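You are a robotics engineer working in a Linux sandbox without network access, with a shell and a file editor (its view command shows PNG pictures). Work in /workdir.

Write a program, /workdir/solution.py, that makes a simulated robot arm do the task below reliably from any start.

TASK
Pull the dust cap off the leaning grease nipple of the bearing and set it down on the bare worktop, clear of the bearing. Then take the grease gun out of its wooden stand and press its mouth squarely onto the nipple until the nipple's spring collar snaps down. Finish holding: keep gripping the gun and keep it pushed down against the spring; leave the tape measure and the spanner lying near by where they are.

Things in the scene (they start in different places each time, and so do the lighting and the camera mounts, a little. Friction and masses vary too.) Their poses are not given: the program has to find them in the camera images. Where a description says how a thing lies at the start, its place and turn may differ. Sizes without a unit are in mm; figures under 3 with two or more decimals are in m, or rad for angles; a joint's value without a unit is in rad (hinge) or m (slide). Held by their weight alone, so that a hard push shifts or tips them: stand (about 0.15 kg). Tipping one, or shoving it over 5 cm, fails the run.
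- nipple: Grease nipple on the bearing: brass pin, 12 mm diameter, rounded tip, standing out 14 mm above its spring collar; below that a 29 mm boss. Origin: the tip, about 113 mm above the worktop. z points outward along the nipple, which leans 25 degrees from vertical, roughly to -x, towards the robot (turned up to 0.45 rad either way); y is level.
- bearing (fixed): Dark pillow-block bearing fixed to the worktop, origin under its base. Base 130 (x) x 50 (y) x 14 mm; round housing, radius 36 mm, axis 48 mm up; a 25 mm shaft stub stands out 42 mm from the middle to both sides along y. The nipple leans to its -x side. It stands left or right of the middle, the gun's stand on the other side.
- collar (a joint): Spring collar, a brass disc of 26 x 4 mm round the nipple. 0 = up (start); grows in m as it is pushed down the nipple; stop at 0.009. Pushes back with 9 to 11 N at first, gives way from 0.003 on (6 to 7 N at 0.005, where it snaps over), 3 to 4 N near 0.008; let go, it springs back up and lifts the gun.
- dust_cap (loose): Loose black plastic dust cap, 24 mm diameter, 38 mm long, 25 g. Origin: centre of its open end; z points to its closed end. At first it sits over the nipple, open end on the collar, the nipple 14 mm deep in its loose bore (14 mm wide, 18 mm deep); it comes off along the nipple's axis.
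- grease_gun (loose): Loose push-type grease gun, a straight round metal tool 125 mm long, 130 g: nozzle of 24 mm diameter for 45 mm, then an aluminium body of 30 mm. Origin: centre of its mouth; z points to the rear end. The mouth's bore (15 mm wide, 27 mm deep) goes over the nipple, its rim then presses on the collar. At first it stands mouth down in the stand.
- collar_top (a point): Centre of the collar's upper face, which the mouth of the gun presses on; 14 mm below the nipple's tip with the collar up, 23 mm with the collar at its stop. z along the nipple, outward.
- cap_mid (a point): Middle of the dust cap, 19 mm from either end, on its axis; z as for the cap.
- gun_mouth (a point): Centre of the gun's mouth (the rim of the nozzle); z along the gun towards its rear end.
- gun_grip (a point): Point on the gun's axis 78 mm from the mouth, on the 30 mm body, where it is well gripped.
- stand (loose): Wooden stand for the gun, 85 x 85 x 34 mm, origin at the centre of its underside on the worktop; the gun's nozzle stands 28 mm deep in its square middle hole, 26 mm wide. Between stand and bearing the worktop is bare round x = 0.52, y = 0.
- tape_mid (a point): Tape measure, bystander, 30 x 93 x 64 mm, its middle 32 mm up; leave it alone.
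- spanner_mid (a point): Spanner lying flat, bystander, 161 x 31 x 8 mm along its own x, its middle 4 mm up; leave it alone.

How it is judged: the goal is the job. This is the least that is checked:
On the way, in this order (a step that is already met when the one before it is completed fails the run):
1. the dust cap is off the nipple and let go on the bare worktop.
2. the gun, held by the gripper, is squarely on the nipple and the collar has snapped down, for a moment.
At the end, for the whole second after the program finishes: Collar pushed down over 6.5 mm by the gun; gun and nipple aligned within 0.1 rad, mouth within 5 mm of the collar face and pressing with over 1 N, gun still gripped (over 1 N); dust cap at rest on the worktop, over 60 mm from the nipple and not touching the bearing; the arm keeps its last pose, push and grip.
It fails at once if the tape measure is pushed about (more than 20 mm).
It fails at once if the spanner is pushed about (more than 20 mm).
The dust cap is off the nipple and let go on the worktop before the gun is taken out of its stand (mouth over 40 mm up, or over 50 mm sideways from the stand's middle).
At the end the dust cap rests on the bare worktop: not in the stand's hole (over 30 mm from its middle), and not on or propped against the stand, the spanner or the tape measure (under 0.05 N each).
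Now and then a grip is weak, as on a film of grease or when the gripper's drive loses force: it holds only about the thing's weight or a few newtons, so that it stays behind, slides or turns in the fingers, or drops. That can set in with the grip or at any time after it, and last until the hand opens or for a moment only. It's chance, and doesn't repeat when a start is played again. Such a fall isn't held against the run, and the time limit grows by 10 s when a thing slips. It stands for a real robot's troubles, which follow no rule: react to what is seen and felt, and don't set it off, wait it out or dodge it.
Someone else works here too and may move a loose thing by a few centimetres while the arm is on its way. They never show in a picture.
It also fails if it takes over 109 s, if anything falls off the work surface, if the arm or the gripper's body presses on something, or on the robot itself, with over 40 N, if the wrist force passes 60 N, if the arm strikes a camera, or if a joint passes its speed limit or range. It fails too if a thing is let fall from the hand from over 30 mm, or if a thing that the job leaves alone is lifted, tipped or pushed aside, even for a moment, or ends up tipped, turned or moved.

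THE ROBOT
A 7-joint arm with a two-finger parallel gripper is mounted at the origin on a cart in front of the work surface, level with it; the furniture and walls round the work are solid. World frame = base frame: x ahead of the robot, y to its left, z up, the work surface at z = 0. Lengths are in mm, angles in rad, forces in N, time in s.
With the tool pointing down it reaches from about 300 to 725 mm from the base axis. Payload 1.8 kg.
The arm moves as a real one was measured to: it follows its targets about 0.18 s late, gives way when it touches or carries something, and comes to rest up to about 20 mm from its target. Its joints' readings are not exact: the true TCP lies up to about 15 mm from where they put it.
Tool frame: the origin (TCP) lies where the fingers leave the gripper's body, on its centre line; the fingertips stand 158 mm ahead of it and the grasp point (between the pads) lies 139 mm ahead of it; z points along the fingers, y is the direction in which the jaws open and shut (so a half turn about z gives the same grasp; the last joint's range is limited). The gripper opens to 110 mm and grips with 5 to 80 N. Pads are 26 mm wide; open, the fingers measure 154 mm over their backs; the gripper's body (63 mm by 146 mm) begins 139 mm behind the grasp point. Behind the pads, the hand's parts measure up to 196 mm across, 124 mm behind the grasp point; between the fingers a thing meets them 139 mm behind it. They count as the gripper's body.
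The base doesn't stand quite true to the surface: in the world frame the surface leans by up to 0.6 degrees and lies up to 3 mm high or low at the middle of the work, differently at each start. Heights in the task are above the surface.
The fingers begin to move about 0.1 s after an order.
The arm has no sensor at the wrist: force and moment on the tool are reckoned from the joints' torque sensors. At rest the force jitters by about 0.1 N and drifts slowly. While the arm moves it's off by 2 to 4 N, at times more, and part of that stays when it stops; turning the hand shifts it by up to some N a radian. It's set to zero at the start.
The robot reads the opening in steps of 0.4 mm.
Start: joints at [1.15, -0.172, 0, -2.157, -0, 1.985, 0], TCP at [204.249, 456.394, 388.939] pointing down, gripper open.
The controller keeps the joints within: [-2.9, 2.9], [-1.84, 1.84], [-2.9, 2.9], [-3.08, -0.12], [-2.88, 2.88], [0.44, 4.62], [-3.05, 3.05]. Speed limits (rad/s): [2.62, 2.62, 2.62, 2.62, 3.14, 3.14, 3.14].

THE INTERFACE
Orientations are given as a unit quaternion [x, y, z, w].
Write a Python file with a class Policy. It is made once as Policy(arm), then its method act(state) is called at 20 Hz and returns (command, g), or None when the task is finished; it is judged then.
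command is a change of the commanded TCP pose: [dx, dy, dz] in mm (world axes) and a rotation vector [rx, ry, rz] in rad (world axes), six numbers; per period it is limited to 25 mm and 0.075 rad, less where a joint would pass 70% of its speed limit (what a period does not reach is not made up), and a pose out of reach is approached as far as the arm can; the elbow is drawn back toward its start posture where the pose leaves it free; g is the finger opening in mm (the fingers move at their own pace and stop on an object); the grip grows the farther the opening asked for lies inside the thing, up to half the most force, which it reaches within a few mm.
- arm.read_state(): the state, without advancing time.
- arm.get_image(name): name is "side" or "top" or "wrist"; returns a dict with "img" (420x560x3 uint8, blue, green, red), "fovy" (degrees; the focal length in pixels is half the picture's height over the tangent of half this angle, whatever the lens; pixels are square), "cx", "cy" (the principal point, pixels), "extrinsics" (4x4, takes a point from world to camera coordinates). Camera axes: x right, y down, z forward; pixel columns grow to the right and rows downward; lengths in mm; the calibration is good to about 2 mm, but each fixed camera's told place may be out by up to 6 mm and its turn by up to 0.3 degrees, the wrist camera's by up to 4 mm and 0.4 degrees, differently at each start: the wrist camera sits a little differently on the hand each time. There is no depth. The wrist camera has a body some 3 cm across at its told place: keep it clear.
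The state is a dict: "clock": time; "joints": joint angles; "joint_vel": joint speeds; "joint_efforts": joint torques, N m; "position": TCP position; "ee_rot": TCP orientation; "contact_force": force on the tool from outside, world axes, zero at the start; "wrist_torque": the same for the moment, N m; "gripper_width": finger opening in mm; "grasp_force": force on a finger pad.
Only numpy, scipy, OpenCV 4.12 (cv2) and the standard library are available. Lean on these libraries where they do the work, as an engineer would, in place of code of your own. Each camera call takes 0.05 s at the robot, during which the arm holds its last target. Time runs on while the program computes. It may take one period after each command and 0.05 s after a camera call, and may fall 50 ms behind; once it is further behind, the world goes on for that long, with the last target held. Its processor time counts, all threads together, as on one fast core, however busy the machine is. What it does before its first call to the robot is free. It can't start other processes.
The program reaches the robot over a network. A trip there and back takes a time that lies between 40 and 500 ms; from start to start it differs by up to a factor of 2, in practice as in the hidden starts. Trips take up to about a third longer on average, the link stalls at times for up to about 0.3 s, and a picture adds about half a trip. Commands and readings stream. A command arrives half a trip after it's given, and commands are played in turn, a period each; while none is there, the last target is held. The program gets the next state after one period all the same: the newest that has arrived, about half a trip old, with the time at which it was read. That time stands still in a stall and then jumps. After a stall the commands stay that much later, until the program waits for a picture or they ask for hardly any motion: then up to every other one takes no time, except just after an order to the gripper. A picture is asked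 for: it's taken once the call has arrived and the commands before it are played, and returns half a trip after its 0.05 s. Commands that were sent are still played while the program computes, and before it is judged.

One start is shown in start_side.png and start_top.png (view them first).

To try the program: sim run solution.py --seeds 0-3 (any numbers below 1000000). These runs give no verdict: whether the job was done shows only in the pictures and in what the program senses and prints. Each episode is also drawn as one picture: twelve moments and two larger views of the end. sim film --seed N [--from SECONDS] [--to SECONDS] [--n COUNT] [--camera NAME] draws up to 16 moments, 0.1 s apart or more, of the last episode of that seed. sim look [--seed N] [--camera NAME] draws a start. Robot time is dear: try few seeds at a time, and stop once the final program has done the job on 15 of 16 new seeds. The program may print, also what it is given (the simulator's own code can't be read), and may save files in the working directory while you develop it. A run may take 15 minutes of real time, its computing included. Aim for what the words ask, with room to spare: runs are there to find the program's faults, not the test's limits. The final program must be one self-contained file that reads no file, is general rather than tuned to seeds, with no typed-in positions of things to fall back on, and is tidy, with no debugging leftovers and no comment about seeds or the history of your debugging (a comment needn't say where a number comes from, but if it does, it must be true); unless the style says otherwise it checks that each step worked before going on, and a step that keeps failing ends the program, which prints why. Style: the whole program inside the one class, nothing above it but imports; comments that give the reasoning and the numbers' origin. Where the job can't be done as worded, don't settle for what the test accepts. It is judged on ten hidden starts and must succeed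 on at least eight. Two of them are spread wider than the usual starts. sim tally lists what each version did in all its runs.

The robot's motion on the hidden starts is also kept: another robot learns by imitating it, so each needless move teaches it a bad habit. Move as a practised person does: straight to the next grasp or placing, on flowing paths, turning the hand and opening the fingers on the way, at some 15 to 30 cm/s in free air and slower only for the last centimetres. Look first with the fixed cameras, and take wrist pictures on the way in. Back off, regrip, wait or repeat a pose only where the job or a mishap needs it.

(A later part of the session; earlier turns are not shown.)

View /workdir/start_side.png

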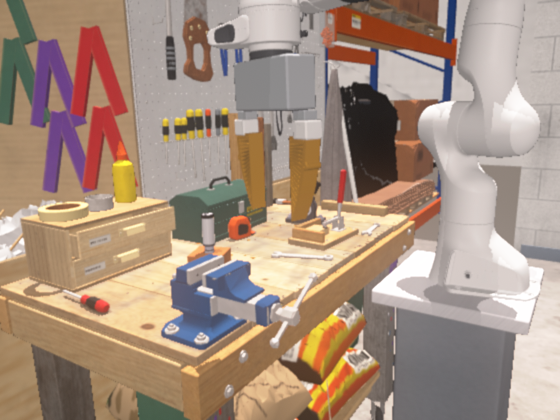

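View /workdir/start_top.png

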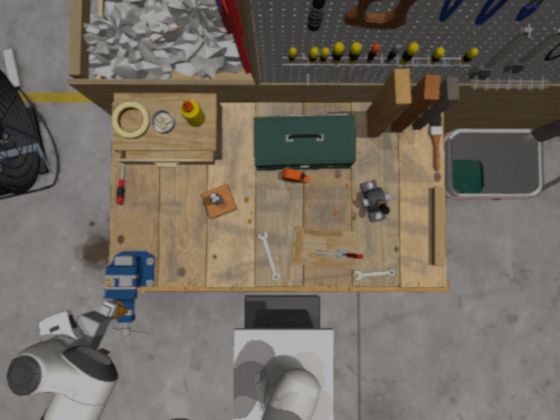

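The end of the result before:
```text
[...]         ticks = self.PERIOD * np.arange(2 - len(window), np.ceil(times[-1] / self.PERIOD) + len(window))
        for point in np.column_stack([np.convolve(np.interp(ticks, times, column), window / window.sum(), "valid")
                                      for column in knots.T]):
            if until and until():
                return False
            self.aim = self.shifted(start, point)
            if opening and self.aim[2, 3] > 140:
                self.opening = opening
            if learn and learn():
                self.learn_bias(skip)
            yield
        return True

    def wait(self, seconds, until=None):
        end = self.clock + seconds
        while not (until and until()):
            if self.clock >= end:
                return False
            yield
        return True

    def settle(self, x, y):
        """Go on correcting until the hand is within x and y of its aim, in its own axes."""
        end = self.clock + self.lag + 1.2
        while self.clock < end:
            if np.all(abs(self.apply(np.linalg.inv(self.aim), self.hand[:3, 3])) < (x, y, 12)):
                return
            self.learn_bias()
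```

```bash
cd /workdir && cat -n solution.py | sed -n 1,470p
```

```bash
cd /workdir && cat ed.py; sim tally | tail -30
```

```text
     1	import cv2
     2	import numpy as np
     3	from scipy.optimize import least_squares
     4	from scipy.spatial.transform import Rotation
     5	
     6	
     7	class Policy:
     8	    """Takes the dust cap off a grease nipple, then presses a grease gun onto the nipple.
     9	
    10	    Things are found by fitting their known outlines to the pictures: roughly in the top camera,
    11	    then closely in the wrist camera, whose answer carries the arm's own error and so cancels it.
    12	    Poses are 4x4 matrices in mm. The hand's frame is the tool frame moved to the grasp point.
    13	    The job is a generator that yields once per control period.
    14	    """
    15	
    16	    PERIOD = 0.05
    17	    UP = np.array((0.0, 0.0, 1.0))
    18	    LEAN = np.radians(25)
    19	    TIP = (113 - 48) / np.cos(LEAN)  # from the shaft's axis, 48 mm up, to the nipple's tip, 113 mm up
    20	    MOUTH = 78  # from the gun's frame, which sits at its grip point, to its mouth
    21	    COLLAR_UP, COLLAR_DOWN = -14, -23  # the collar's face, along the nipple from its tip
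    22	    BARE = np.array((520.0, 0.0))  # the middle of the patch that the task says is bare
    23	    BENCH = ((330, 690), (-490, 500), (0,))  # the part of the worktop that is searched
    24	    FAST, SLOW = 280, 60  # mm/s in free air and over the last centimetres
    25	    TRIES = 5
    26	
    27	    def __init__(self, arm):
    28	        self.arm = arm
    29	        self.build_models()
    30	        self.flip = self.pose(turn=(np.pi, 0, 0))  # a hand that faces a frame along its z axis
    31	        self.to_tcp = self.pose((0, 0, -139))
    32	        # "aim" is where the hand should be; "sent" is the controller's target, aim plus bias.
    33	        self.sent = self.along(self.pose((204.249, 456.394, 388.939), (0, 0, 1.15)) @ self.flip, 139)
    34	        self.aim = self.sent.copy()
    35	        self.bias = np.zeros(6)
    36	        self.history = [(-np.inf, self.sent)]
    37	        self.lag = 0.5  # the arm's 0.18 s plus a round trip; measured anew on every fast move
    38	        self.opening = 110.0
    39	        self.camera = None  # camera from hand, as told
    40	        self.mount = np.eye(4)  # its correction
    41	        self.held = self.gripped = None  # pose in the hand of what it holds: now, and when it was gripped
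    42	        self.cap_state, self.gun_state = "on nipple", "in stand"
    43	        self.gun_source = self.gun_state  # how the gun was when it was last gripped
    44	        self.cap_seen = False  # whether the top camera has confirmed where the cap rests
    45	        self.not_cap = []  # blots in the top picture that turned out to be something else
    46	        self.script = self.job()
    47	
    48	    def act(self, state):
    49	        self.read(state)
    50	        try:
    51	            next(self.script)
    52	        except StopIteration:
    53	            return None
    54	        except RuntimeError as reason:
    55	            self.say(f"giving up: {reason}")
    56	            return None
    57	        before = self.sent @ self.to_tcp
    58	        change = self.gap(self.shifted(self.aim, self.bias) @ self.to_tcp, before)
    59	        # Stay inside the limits of 25 mm and 0.075 rad, since what is cut off is not made up.
    60	        change /= max(1, np.linalg.norm(change[:3]) / 22, np.linalg.norm(change[3:]) / 0.06)
    61	        self.sent = self.along(self.shifted(before, change), 139)
    62	        self.history = self.history[-60:] + [(self.clock, self.sent)]
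    63	        return change, self.opening
    64	
    65	    def read(self, state):
    66	        self.clock, self.width, self.squeeze = state["clock"], state["gripper_width"], state["grasp_force"]
    67	        self.force = np.array(state["contact_force"])
    68	        self.hand = self.along(self.pose(state["position"], Rotation.from_quat(state["ee_rot"]).as_rotvec()), 139)
    69	
    70	    def say(self, text):
    71	        print(f"{self.clock:5.1f} s  {text}")
    72	
    73	    # ---------------------------------------------------------------- the job
    74	
    75	    def job(self):
    76	        """Do whichever step is due. A step returns None, or says what went wrong and is tried afresh."""
    77	        self.survey()
    78	        failures = {}
    79	        while True:
    80	            if self.cap_state != "set down":
    81	                step = self.pull_cap if self.cap_state == "on nipple" else self.recover_cap
    82	            else:
    83	                step = {"in stand": self.take_gun, "standing": self.take_gun, "held": self.press_gun,
    84	                        "badly held": self.regrip_gun, "lost": self.find_gun, "lying": self.pick_up_gun}[self.gun_state]
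    85	            if self.clock > 105:
    86	                raise RuntimeError("out of time")
    87	            trouble = yield from step()
    88	            if trouble:
    89	                self.say(trouble)
    90	                failures[step] = failures.get(step, 0) + 1
    91	                if failures[step] >= self.TRIES:
    92	                    raise RuntimeError(f"{step.__name__} failed {self.TRIES} times")
    93	            elif step == self.press_gun:
    94	                return
    95	
    96	    def survey(self):
    97	        """Find bearing and stand from above, and the wrist camera's true place from the fingers."""
    98	        top = self.first_top = self.picture("top")
    99	        self.gun, stand_match = self.find_stand(top)
   100	        self.nipple, bearing_match = self.find_bearing(top, side=-np.sign(self.gun[1, 3]))
   101	        if min(bearing_match, stand_match) < 0.4:
   102	            raise RuntimeError("the top camera does not show the bearing and the stand")
   103	        self.nipple_from_top = self.nipple
   104	        self.map_clutter(top)
   105	        # A little towards the bearing: the shorter way, and in view while the arm is at the stand.
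   106	        self.cap_spot = self.bare_spot(np.copysign(25, self.nipple[1, 3]))
   107	
   108	        shot = self.picture("wrist")
   109	        shot["free"][:330, :490] = 1  # the fingers' tapered part, which is what is modelled
   110	        seen, match = self.fit(shot, shot["hand"], self.fingers(), (2, 2, 2, 0.004, 0.004, 0.004), (14, 8, 4, 3))
   111	        if match > 0.5:
   112	            self.mount = np.linalg.inv(shot["hand"]) @ seen
   113	
   114	    def find_bearing(self, top, side):
   115	        """Pose of the nipple. Haze on the lens tints the bearing, so it is compared with the wood round it."""
   116	        small = cv2.resize(np.uint8(top["colour"]), None, fx=0.25, fy=0.25, interpolation=cv2.INTER_AREA)
   117	        blue, green, red = cv2.split(np.log(cv2.resize(cv2.medianBlur(small, 21), top["light"].shape[::-1]) + np.float32(6)))
   118	        greyer, darker = np.clip((red - blue - top["warmth"]) / 0.2, 0, 1), np.clip((green - top["light"]) / 0.4, 0, 1)
   119	        half = self.paint(top, np.eye(4), [(None, self.box(self.BENCH[0], (50 * side, 500 * side), (0,)))])
   120	        likely = dict(top, grey=greyer * (0.5 + 0.5 * darker) * (half & top["bench"] & ~top["painted"]))
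   121	        nipple = self.pose((*self.BARE, 0)) @ self.nipple_in_bearing
   122	        nipple, _ = self.search(likely, nipple, self.block[:1], (-0.35, 0, 0.35), 500)
   123	        nipple, _ = self.search(likely, nipple, self.capped, np.linspace(-0.45, 0.45, 7), 30)
   124	        return self.fit(top, nipple, self.capped, (10, 10, 1, 0.04, 0.01, 0.1), (3, 2))
   125	
   126	    def find_stand(self, top):
   127	        """Pose of a gun in the stand, which takes the nozzle down to 6 mm above the worktop."""
   128	        # Parallax depends on the place, so the whole bench is searched with the low part only.
   129	        gun, _ = self.search(top, self.pose((*self.BARE, 6 + self.MOUTH)), self.stand, (-0.5, 0, 0.5), 500)
   130	        gun, _ = self.search(top, gun, self.stand + self.gun_out, (-0.25, 0, 0.25), 30)
   131	        return self.fit(top, gun, self.stand + self.gun_out, (10, 10, 1, 0.01, 0.01, 0.1), (3, 2))
   132	
   133	    def pull_cap(self):
   134	        def grip(back=0):
   135	            """On the cap's upper half, along its axis; the fingertips stay 9 mm above the collar."""
   136	            return self.along(self.nipple, 14 + back) @ self.flip
   137	
   138	        self.opening = 60
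   139	        # Coming in from 145 mm out keeps the fingertips above the bench's tallest tools (195 mm).
   140	        legs = [(grip(145), self.FAST)] if self.distance(grip(80)) > 200 else []
   141	        yield from self.move(*legs, (grip(80), 200))
   142	        shot = yield from self.look()
   143	        rough, _ = self.search(shot, self.nipple, self.capped, (0,), 50)
   144	        nipple, match = self.fit(shot, rough, self.capped, (10, 10, 10, 0.04, 0.015, 0.08))
   145	        if match < 0.45:
   146	            return "the wrist camera does not show the bearing"
   147	        self.nipple = nipple
   148	        self.top_to_arm = nipple[:3, 3] - self.nipple_from_top[:3, 3]
   149	        self.floor = nipple[2, 3] - 113
   150	        if self.cover(shot, nipple, self.collar, "yellow") > 0.6:
   151	            self.cap_state = "lost"
   152	            return "the cap is not on the nipple"
   153	        if not (yield from self.reach_in(grip(), 50)):
   154	            return "the fingers met something on the way to the cap"
   155	        if not (yield from self.close_on(self.along(nipple, self.COLLAR_UP + 19), 24)):
   156	            return "no firm grip on the cap"
   157	        # 55 mm along the axis: the cap is free after 14, and fingers that slip are off it after 29.
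   158	        return (yield from self.place_cap(self.pose((0, 0, 19)), (grip(20), 90), (grip(55), 160)))
   159	
   160	    def place_cap(self, rest, *way_out):
   161	        if (yield from self.set_down(self.cap_spot, rest, *way_out)):
   162	            self.cap_state = "set down"
   163	            return None
   164	        left_behind = self.cap_state == "on nipple" and np.linalg.norm(self.hand[:3, 3] - self.nipple[:3, 3]) < 110
   165	        self.cap_state = "on nipple" if left_behind else "lost"
   166	        return "the cap slipped out of the fingers"
   167	
   168	    def take_gun(self):
   169	        def grip(back=0):
   170	            # Any turn suits a round gun; half the base's swing keeps the fingers off the nearer tools.
   171	            x, y, z = self.gun[:3, 3]
   172	            return self.pose((x, y, z + back), (0, 0, np.arctan2(y, x) / 2)) @ self.flip
   173	
   174	        parts = self.stand + self.gun_out if self.gun_state == "in stand" else self.gun_whole
   175	        if self.distance(grip()) > 60:
   176	            # The open fingers must be above the gun's end (131 mm up) before they are within 120 mm of it.
   177	            way = np.linalg.norm(self.gun[:2, 3] - self.aim[:2, 3])
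   178	            yield from self.move(*self.lane(self.rise(np.interp(way, (120, 260), (175, 90))), grip(125)), (grip(100), 200),
   179	                                 opening=96)  # room for a stand that is moved by 3 cm at the last moment
   180	            shot = yield from self.look()
   181	            rough, _ = self.search(shot, self.gun, parts, np.linspace(-0.6, 0.6, 7), 90)
   182	            gun, match = self.fit(shot, rough, parts, (10, 10, 10, 0.015, 0.015, 0.1))
   183	            if match < 0.5 or self.contrast(shot, gun, self.gun_out[1:], 2) < 0.5:
   184	                self.gun_state = "lost"
   185	                return "the gun is not where it was"
   186	            self.gun = gun
   187	            if not (yield from self.reach_in(grip(), 75, settle=False)):
   188	                return "the fingers met something on the way to the gun"
   189	        else:
   190	            self.opening = 60
   191	            yield from self.move((grip(), self.SLOW), smooth=0.25)
   192	
   193	        # A last look, in case the stand was moved while the hand came down.
   194	        shot = yield from self.look()
   195	        rough, _ = self.search(shot, self.gun, parts, (0,), 50)
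   196	        gun, match = self.fit(shot, rough, parts, (5, 5, 5, 0.015, 0.015, 0.1))
   197	        if match > 0.5:
   198	            self.gun = gun
   199	        miss = abs(self.apply(np.linalg.inv(self.hand), self.gun[:3, 3]))
   200	        if match <= 0.5 or miss[1] > 22:
   201	            yield from self.move((self.raised(100), 150))
   202	            return "the gun is not between the fingers"
   203	        if miss[0] > 5 or miss[1] > 3.5:
   204	            yield from self.move((grip(), self.SLOW), smooth=0.25)
   205	            yield from self.settle(4, 3)
   206	
   207	        # The fingers need half a second to close: time to see that the cap is where it should be.
   208	        if not self.cap_seen:
   209	            wide, self.opening = self.opening, 20
   210	            yield
   211	            self.cap_seen = self.cap_is_clear(self.picture("top"), 25, 60)
   212	            if not self.cap_seen:
   213	                self.opening, self.cap_state = wide, "lost"
   214	                yield from self.wait(0.3)
   215	                return "the cap is not where it was set down"
   216	            self.opening = wide
   217	        if not (yield from self.close_on(self.gun, 30)):
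   218	            return "no firm grip on the gun"
   219	        self.gun_source, self.gun_state = self.gun_state, "held"
   220	
   221	    def press_gun(self):
   222	        def over(height):
   223	            """The hand's pose that puts the mouth on the nipple's axis, this far beyond its tip."""
   224	            return self.along(self.nipple, self.MOUTH + height) @ np.linalg.inv(self.held)
   225	
   226	        def mouth():
   227	            return self.apply(np.linalg.inv(self.nipple) @ self.hand @ self.held, (0, 0, -self.MOUTH))
   228	
   229	        def faltering():
   230	            """The gun is gone; or the grip fades while the nozzle, 28 mm deep, can still go back in its hole."""
   231	            return self.empty() or self.squeeze < 15 and self.distance(start) < 20
   232	
   233	        start = self.aim
   234	        # Straight up, 105 mm from the stand: a gun that stays behind has left the fingers by then, so
   235	        # the stand is never dragged. Coming in at 75 mm over the nipple leaves room for a gun that has slid.
   236	        if self.distance(over(40)) > 60:
   237	            lift = [(self.raised(25), 110), (self.raised(max(40, self.floor + 190 - self.aim[2, 3])), 220)]
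   238	            if not (yield from self.move(*self.lane(lift, over(75)), (over(40), 130), until=faltering, learn=None)):
   239	                if self.empty():
   240	                    return self.lose_gun()
   241	                yield from self.move((start, 100), smooth=0.25, learn=None)
   242	                yield from self.wait(0.2)
< truncated lines 243-250 >
...in the fingers, or the grip is weak"
   251	        if not self.look_at_nipple(shot):
   252	            yield from self.move((over(55), 100))
   253	            return "the nipple does not show clearly"
   254	
   255	        axis, unloaded, before = self.nipple[:3, 2], self.force, self.held
   256	
   257	        def push():
   258	            return (self.force - unloaded) @ axis
   259	
   260	        def down():
   261	            """Past the snap and on the spring, or over the nipple with more force than the spring has."""
   262	            return mouth()[2] < self.COLLAR_DOWN + 4.5 and push() > 6 or mouth()[2] < self.COLLAR_UP - 2 and push() > 19
   263	
   264	        def amiss():
   265	            """Caught on the tip, pushing too hard, or past the stop because the gun slides in the fingers."""
   266	            return push() > (9 if mouth()[2] > -8 else 28) or mouth()[2] < self.COLLAR_DOWN - 8 or self.empty()
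   267	
   268	        # The rounded tip guides a mouth that is up to about 4 mm off, and an even pace from 25 mm out lets
   269	        # the bias settle within that. At 600 mm from its base the arm gives about 0.8 N/mm, so aiming
   270	        # 18 mm past the stop overcomes the spring's 11 N; its give grows as the square of its reach.
   271	        beyond = self.COLLAR_DOWN - 18 * (np.linalg.norm(self.nipple[:2, 3]) / 600) ** 2
   272	        legs = (over(25), self.SLOW), (over(self.COLLAR_UP + 8), 30), (over(beyond), 45)
   273	        if (yield from self.move(*legs, smooth=0.25, until=amiss, learn=lambda: mouth()[2] > 0, skip=axis)):
   274	            if not (yield from self.wait(self.lag + 0.2, until=lambda: down() or amiss())):
   275	                yield from self.move((over(beyond - 22), 15), smooth=0.1, until=lambda: down() or amiss(), learn=None)
   276	        shot = self.picture("wrist")
   277	        if self.empty():
   278	            return self.lose_gun()
   279	        in_place = self.look_at_gun(shot)
   280	        slip = np.linalg.norm(self.gap(self.held, before)[:3])
   281	        x, y, depth = mouth()
   282	        tilt = np.arccos(min(1, (self.hand @ self.held)[:3, 2] @ axis))
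   283	        report = (f"mouth {-depth:.1f} mm down the nipple, {np.hypot(x, y):.1f} mm and {tilt:.3f} rad off its axis, "
   284	                  f"push {push():.1f} N, grip {self.squeeze:.0f} N, slip {slip:.1f} mm")
   285	        if down() and np.hypot(x, y) < 7 and tilt < 0.07 and self.squeeze > 15:
   286	            self.say("collar down: " + report)
   287	            return None
   288	        if slip > 5 or self.squeeze < 15 or not in_place:
   289	            self.gun_state = "badly held"
   290	        yield from self.move((over(5), self.SLOW), (over(45), 120), learn=None)
   291	        return "not seated: " + report
   292	
   293	    def look_at_gun(self, shot):
   294	        """Measure the gun in the fingers; False if it has slid or turned too far to be pressed with."""
   295	        shot = dict(shot, free=self.free_of(shot, self.fingers()[1:]))  # the far finger hides nothing
   296	        # The pads leave it free to slide and to turn about tool y; held across their corners, it may also sit askew.
   297	        spread = (6, 3, 10, 0.08, 0.1, 1e-3) if self.held_across() else (6, 1, 10, 0.01, 0.1, 1e-3)
   298	        gun, match = self.fit(shot, shot["hand"] @ self.held, self.gun_whole, spread, (12, 6, 3, 3))
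   299	        if match < 0.6:
   300	            trials = [shot["hand"] @ self.gripped @ self.pose(turn=(0, pitch, 0)) @ self.pose((0, 0, slide))
   301	                      for pitch in np.linspace(-0.8, 0.8, 11) for slide in range(-54, 40, 12)]
   302	            trials.sort(key=lambda trial: -self.contrast(shot, trial, self.gun_whole, 7))
   303	            gun, match = max([(gun, match)] + [self.fit(shot, trial, self.gun_whole, spread, (12, 6, 3, 3)) for trial in trials[:3]],
   304	                             key=lambda found: found[1])
   305	        if match < 0.5:
   306	            return False
   307	        self.held = np.linalg.inv(shot["hand"]) @ gun
   308	        moved = np.linalg.inv(self.gripped) @ self.held
   309	        return abs(moved[0, 2]) < (0.3 if self.held_across() else 0.15) and abs(moved[0, 3]) < 10 and -30 < moved[2, 3] < 15
   310	
   311	    def held_across(self):
   312	        return abs(self.gripped[0, 2]) > 0.5
   313	
   314	    def look_at_nipple(self, shot):
   315	        shot = dict(shot, free=self.free_of(shot, self.fingers(), self.gun_whole))
   316	        parts = self.block + self.collar
   317	        guess, _ = self.search(shot, self.nipple, parts, (0,), 30)
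   318	        nipple, match = self.fit(shot, guess, parts, (5, 5, 8, 0.01, 0.01, 0.02), (8, 4, 3))
   319	        if match > 0.5:
   320	            self.nipple = nipple
   321	        return match > 0.5
   322	
   323	    # ---------------------------------------------------------------- mishaps
   324	
   325	    def look_over_bench(self):
   326	        """Swing the arm out of the top camera's view, to the nearer side, and take its picture."""
   327	        self.opening = 60
   328	        aside = self.pose((190, np.copysign(380, self.aim[1, 3]), 280), (0, 0, np.copysign(0.6, self.aim[1, 3]))) @ self.flip
   329	        yield from self.move(*self.rise(250), (aside, self.FAST))
   330	        yield from self.wait(0.2)
   331	        return self.picture("top")
   332	
   333	    def greyer(self, top):
   334	        """From 0 to 1, how far each bit of the bench has lost its colour since the first picture."""
   335	        drop = self.first_top["warmth"] - top["warmth"]
   336	        return np.clip((drop - np.median(drop[top["bench"] > 0])) / 0.2, 0, 1) * top["bench"]
   337	
   338	    def cap_is_clear(self, top, *radii):
   339	        """Look for the cap from above. True if it is at its spot, or as clear of everything in the bare strip."""
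   340	        # The cap is a new dark blot no wider than 14 pixels, which the arm's shadow is not. It is
   341	        # greyer than the wood too, unless haze tints it. The gun's end and the tape's edges look alike.
   342	        now, first = (cv2.morphologyEx(shot["light"], cv2.MORPH_BLACKHAT, np.ones((15, 15))) for shot in (top, self.first_top))
   343	        new = np.clip((now - first) / 0.5, 0, 1) * (0.6 + 0.4 * self.greyer(top)) * top["bench"]
   344	        new[cv2.dilate(np.uint8(top["painted"]), np.ones((3, 3))) > 0] = 0
   345	        for thing in [self.gun, *self.not_cap]:
   346	            new[self.paint(top, thing, [(None, self.rings((30, -50), (30, 47)))]) > 0] = 0
   347	        found = (self.search(dict(top, dull=new), self.pose((*self.cap_spot, 19)), self.cap, (0,), radius) for radius in radii)
   348	        self.loose_cap = next((cap for cap, score in found if score > 0.22), None)
   349	        if self.loose_cap is None:
   350	            return False
   351	        place = self.loose_cap[:2, 3]
   352	        clear = np.linalg.norm(place - self.cap_spot) < 30 or -25 < place[0] - self.BARE[0] < 80 and self.clearance([place])[0] > 30
   353	        if clear:
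   354	            self.cap_spot = place
   355	        return clear
   356	
   357	    def recover_cap(self):
   358	        top = yield from self.look_over_bench()
   359	        # Bare brass is far brighter than the cap was.
   360	        now, first = (self.cover(shot, self.nipple_from_top, self.collar, "light") for shot in (top, self.first_top))
   361	        if now < first + 0.1:
   362	            self.cap_state = "on nipple"
   363	            return None
   364	        self.cap_seen = self.cap_is_clear(top, 600)
   365	        if self.cap_seen:
   366	            self.cap_state = "set down"
   367	            return None
   368	        if self.loose_cap is None:
   369	            return "the cap is nowhere on the bench"
   370	        shot, place = yield from self.look_down_on(self.loose_cap)
   371	        cap, match = max((self.spot(shot, self.pose((*place, self.floor + height), (0, pitch, 0)), self.cap, turns, 30)
   372	                          for height, pitch, turns in ((19, 0, (0,)), (12, np.pi / 2, np.arange(8) * np.pi / 8))),
   373	                         key=lambda found: found[1])
   374	        if match < 0.6:
   375	            self.not_cap.append(self.loose_cap)
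   376	            return "the wrist camera does not show the cap"
   377	        upright = abs(cap[2, 2]) > 0.7
   378	        # Standing, it is gripped 9 mm above its middle, as on the nipple. Lying, the fingertips touch the worktop.
   379	        heading = 0 if upright else (np.arctan2(cap[1, 2], cap[0, 2]) + np.pi / 2) % np.pi - np.pi / 2
   380	        grip = self.pose(cap[:3, 3] + (9 if upright else 5) * self.UP, (0, 0, heading)) @ self.flip
   381	        self.opening = 50
   382	        if not (yield from self.reach_in(grip, 50)):
   383	            return "the fingers met something on the way to the cap"
   384	        if not (yield from self.close_on(cap, 24)):
   385	            return "no firm grip on the cap"
   386	        rest = self.pose((0, 0, 19)) if upright else self.pose((0, 0, 12), (0, np.copysign(np.pi / 2, self.held[0, 2]), 0))
   387	        return (yield from self.place_cap(rest, (self.raised(130), 200)))
   388	
   389	    def look_down_on(self, thing):
   390	        """A wrist picture of a thing seen from above, from 55 mm short of it so that the fingers hide nothing."""
   391	        place = thing[:2, 3] + self.top_to_arm[:2]
   392	        above = self.pose(turn=(0, 0, np.arctan2(place[1], place[0]))) @ self.pose((np.linalg.norm(place) - 55, 0, self.floor + 180))
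   393	        above = above @ self.flip
   394	        legs = [(self.along(above, -70), self.FAST)] if self.distance(above) > 220 else self.rise(110)
   395	        yield from self.move(*legs, (above, 200), opening=90)
   396	        return (yield from self.look()), place
   397	
   398	    def spot(self, shot, pose, parts, turns, radius):
   399	        """Find a loose thing in a wrist picture. It may lie on something, or be propped up a little."""
   400	        rough, _ = self.search(shot, pose, parts, turns, radius)
   401	        return self.fit(shot, rough, parts, (8, 8, 8, 0.08, 0.08, 1e-3))
   402	
   403	    def lose_gun(self):
   404	        left_behind = self.gun_source != "lying" and np.linalg.norm(self.hand[:2, 3] - self.gun[:2, 3]) < 30
   405	        self.gun_state = self.gun_source if left_behind else "lost"
   406	        return "the gun slipped out of the fingers"
   407	
   408	    def regrip_gun(self):
   409	        """A weak grip only ends when the hand opens, and the leaning nipple would drop the gun: use the worktop."""
   410	        self.gun_source = "lying"
   411	        if self.held_across():
   412	            return (yield from self.lay_gun(self.best_layout()[0], (self.raised(10), 150)))
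   413	        spot = self.bare_spot(np.copysign(110, self.nipple[1, 3]), avoid=self.cap_spot)
   414	        rest = self.pose((0, 0, self.MOUTH))
   415	        if not (yield from self.set_down(spot, rest, (self.raised(10), 150), height=140)):
   416	            return self.lose_gun()
   417	        self.gun, self.gun_state = self.pose((*(spot + self.top_to_arm[:2]), self.floor)) @ rest, "standing"
   418	
   419	    def lay_gun(self, layout, way_out):
   420	        spot, heading = layout
   421	        rest = self.pose((0, 0, 15), (0, 0, heading)) @ self.pose(turn=(0, -np.pi / 2, 0))
   422	        if not (yield from self.set_down(spot, rest, way_out, height=120)):
   423	            return self.lose_gun()
   424	        self.gun, self.gun_state = self.pose((*spot, 0)) @ rest, "lying"
   425	
   426	    def find_gun(self):
   427	        top = yield from self.look_over_bench()
   428	        gun, match = self.find_stand(top)
   429	        if match > 0.5 and self.cover(top, gun, self.gun_out[2:], "orange") < 0.4:
   430	            self.gun, self.gun_state = gun, "in stand"
   431	            return None
   432	        top["grey"] = self.greyer(top)
   433	        top["grey"][self.paint(top, self.pose((*self.cap_spot, 19)), self.cap) > 0] = 0
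   434	        for state, height, pitch, turns, least in (("lying", 15, np.pi / 2, np.arange(12) * np.pi / 12, 0.4),
   435	                                                   ("standing", self.MOUTH, 0, (0,), 0.3)):
   436	            gun, _ = self.search(top, self.pose((*self.BARE, height), (0, pitch, 0)), self.gun_whole, turns, 600)
   437	            gun, score = self.search(top, gun, self.gun_whole, (-0.1, 0, 0.1), 30)
   438	            if score > least:
   439	                self.gun, self.gun_state = gun, state
   440	                return None
   441	        return "the gun is nowhere on the bench"
   442	
   443	    def pick_up_gun(self):
   444	        """Grip a lying gun with the hand leaning 45 degrees to its rear: on the nipple it then leans only 20."""
   445	        shot, place = yield from self.look_down_on(self.gun)
   446	        guess = self.gun.copy()
   447	        guess[:3, 3] = *place, self.floor + 15
   448	        gun, match = max((self.spot(shot, guess, self.gun_whole, end + np.linspace(-0.2, 0.2, 5), 60) for end in (0, np.pi)),
   449	                         key=lambda found: found[1])
   450	        if match < 0.5:
   451	            self.gun_state = "lost"
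   452	            return "the wrist camera does not show the gun"
   453	        place, outward = gun[:2, 3] - self.top_to_arm[:2], np.arctan2(gun[1, 3], gun[0, 3])
   454	        swing = np.angle(complex(-gun[0, 2], -gun[1, 2]) / np.exp(1j * outward))  # of the mouth, from outward
   455	        if self.clearance([place], tall=True)[0] < 28:
   456	            raise RuntimeError("the gun lies against something tall, with no room for a finger")
   457	        # If the hand has no room to lean that way, or its wrist (240 mm behind) would be too near
   458	        # the base or too far from it, the gun is first laid along the bare strip.
   459	        heading = outward + swing
   460	        layout, lack = self.best_layout(heading)
   461	        wrist = np.linalg.norm(place - 240 * np.array((np.cos(heading), np.sin(heading))))
   462	        ready = abs(swing) < 2 and 360 < wrist < 660 and self.crowding(place, heading) < lack + 30
   463	        # The pads only reach well past the gun's axis with their tips on the worktop, so aim 4 mm into it.
   464	        grip = self.pose(gun[:3, 3] + (4 if ready else 0) * self.UP, (0, 0, outward + np.clip(swing, -2.9, 2.9)))  # the last joint's range
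   465	        grip = grip @ self.pose(turn=(0, -np.pi / 4 if ready else 0, 0)) @ self.flip
   466	        self.opening = 56
   467	        yield from self.move((self.pose((0, 0, 60)) @ self.along(grip, -70), 200), (self.along(grip, -70), 150))
   468	        yield from self.look()
   469	        if not (yield from self.reach_in(grip, 50)):
   470	            return "the fingers met something on the way to the gun"
```

```text
s=open('/workdir/solution.py').read()
def rep(a,b):
    global s
    assert s.count(a)>=1,a
    s=s.replace(a,b)
def between(a,b,new):
    global s
    i=s.index(a);j=s.index(b,i);s=s[:i]+new+s[j:]
def save(): open('/workdir/solution.py','w').write(s)
version 1, probe.py: 2 runs, on seeds 0-1; peak wrist force 0 N, highest fall 0 mm, largest shift of a thing to be left alone 0 mm
version 2, probe.py: 1 runs, on seeds 0; peak wrist force 2 N, highest fall 0 mm, largest shift of a thing to be left alone 0 mm
version 3, dev.py: 1 runs, on seeds 1; peak wrist force 15 N, highest fall 0 mm, largest shift of a thing to be left alone 8 mm
version 4, dev.py: 1 runs, on seeds 0; peak wrist force 19 N, highest fall 0 mm, largest shift of a thing to be left alone 4 mm
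version 5, dev.py: 8 runs, on seeds 2-9; peak wrist force 61 N, highest fall 0 mm, largest shift of a thing to be left alone 4 mm
version 6, dev.py: 8 runs, on seeds 3-4,6,10-14; peak wrist force 28 N, highest fall 0 mm, largest shift of a thing to be left alone 5 mm
version 7, dev_gun.py: 2 runs, on seeds 14-15; peak wrist force 20 N, highest fall 130 mm, largest shift of a thing to be left alone 5 mm
version 8, dev_cap.py: 1 runs, on seeds 16; peak wrist force 21 N, highest fall 47 mm, largest shift of a thing to be left alone 26 mm
version 9, dev_press.py: 1 runs, on seeds 17; peak wrist force 17 N, highest fall 0 mm, largest shift of a thing to be left alone 4 mm
version 10, dev_gun.py: 3 runs, on seeds 14-15,18; peak wrist force 60 N, highest fall 131 mm, largest shift of a thing to be left alone 12 mm
version 11, dev.py: 6 runs, on seeds 114,130,150-151,155,166; peak wrist force 22 N, highest fall 0 mm, largest shift of a thing to be left alone 5 mm
version 12, dev_mv.py: 1 runs, on seeds 173; peak wrist force 21 N, highest fall 0 mm, largest shift of a thing to be left alone 3 mm
The program as it stands hasn't run.
```

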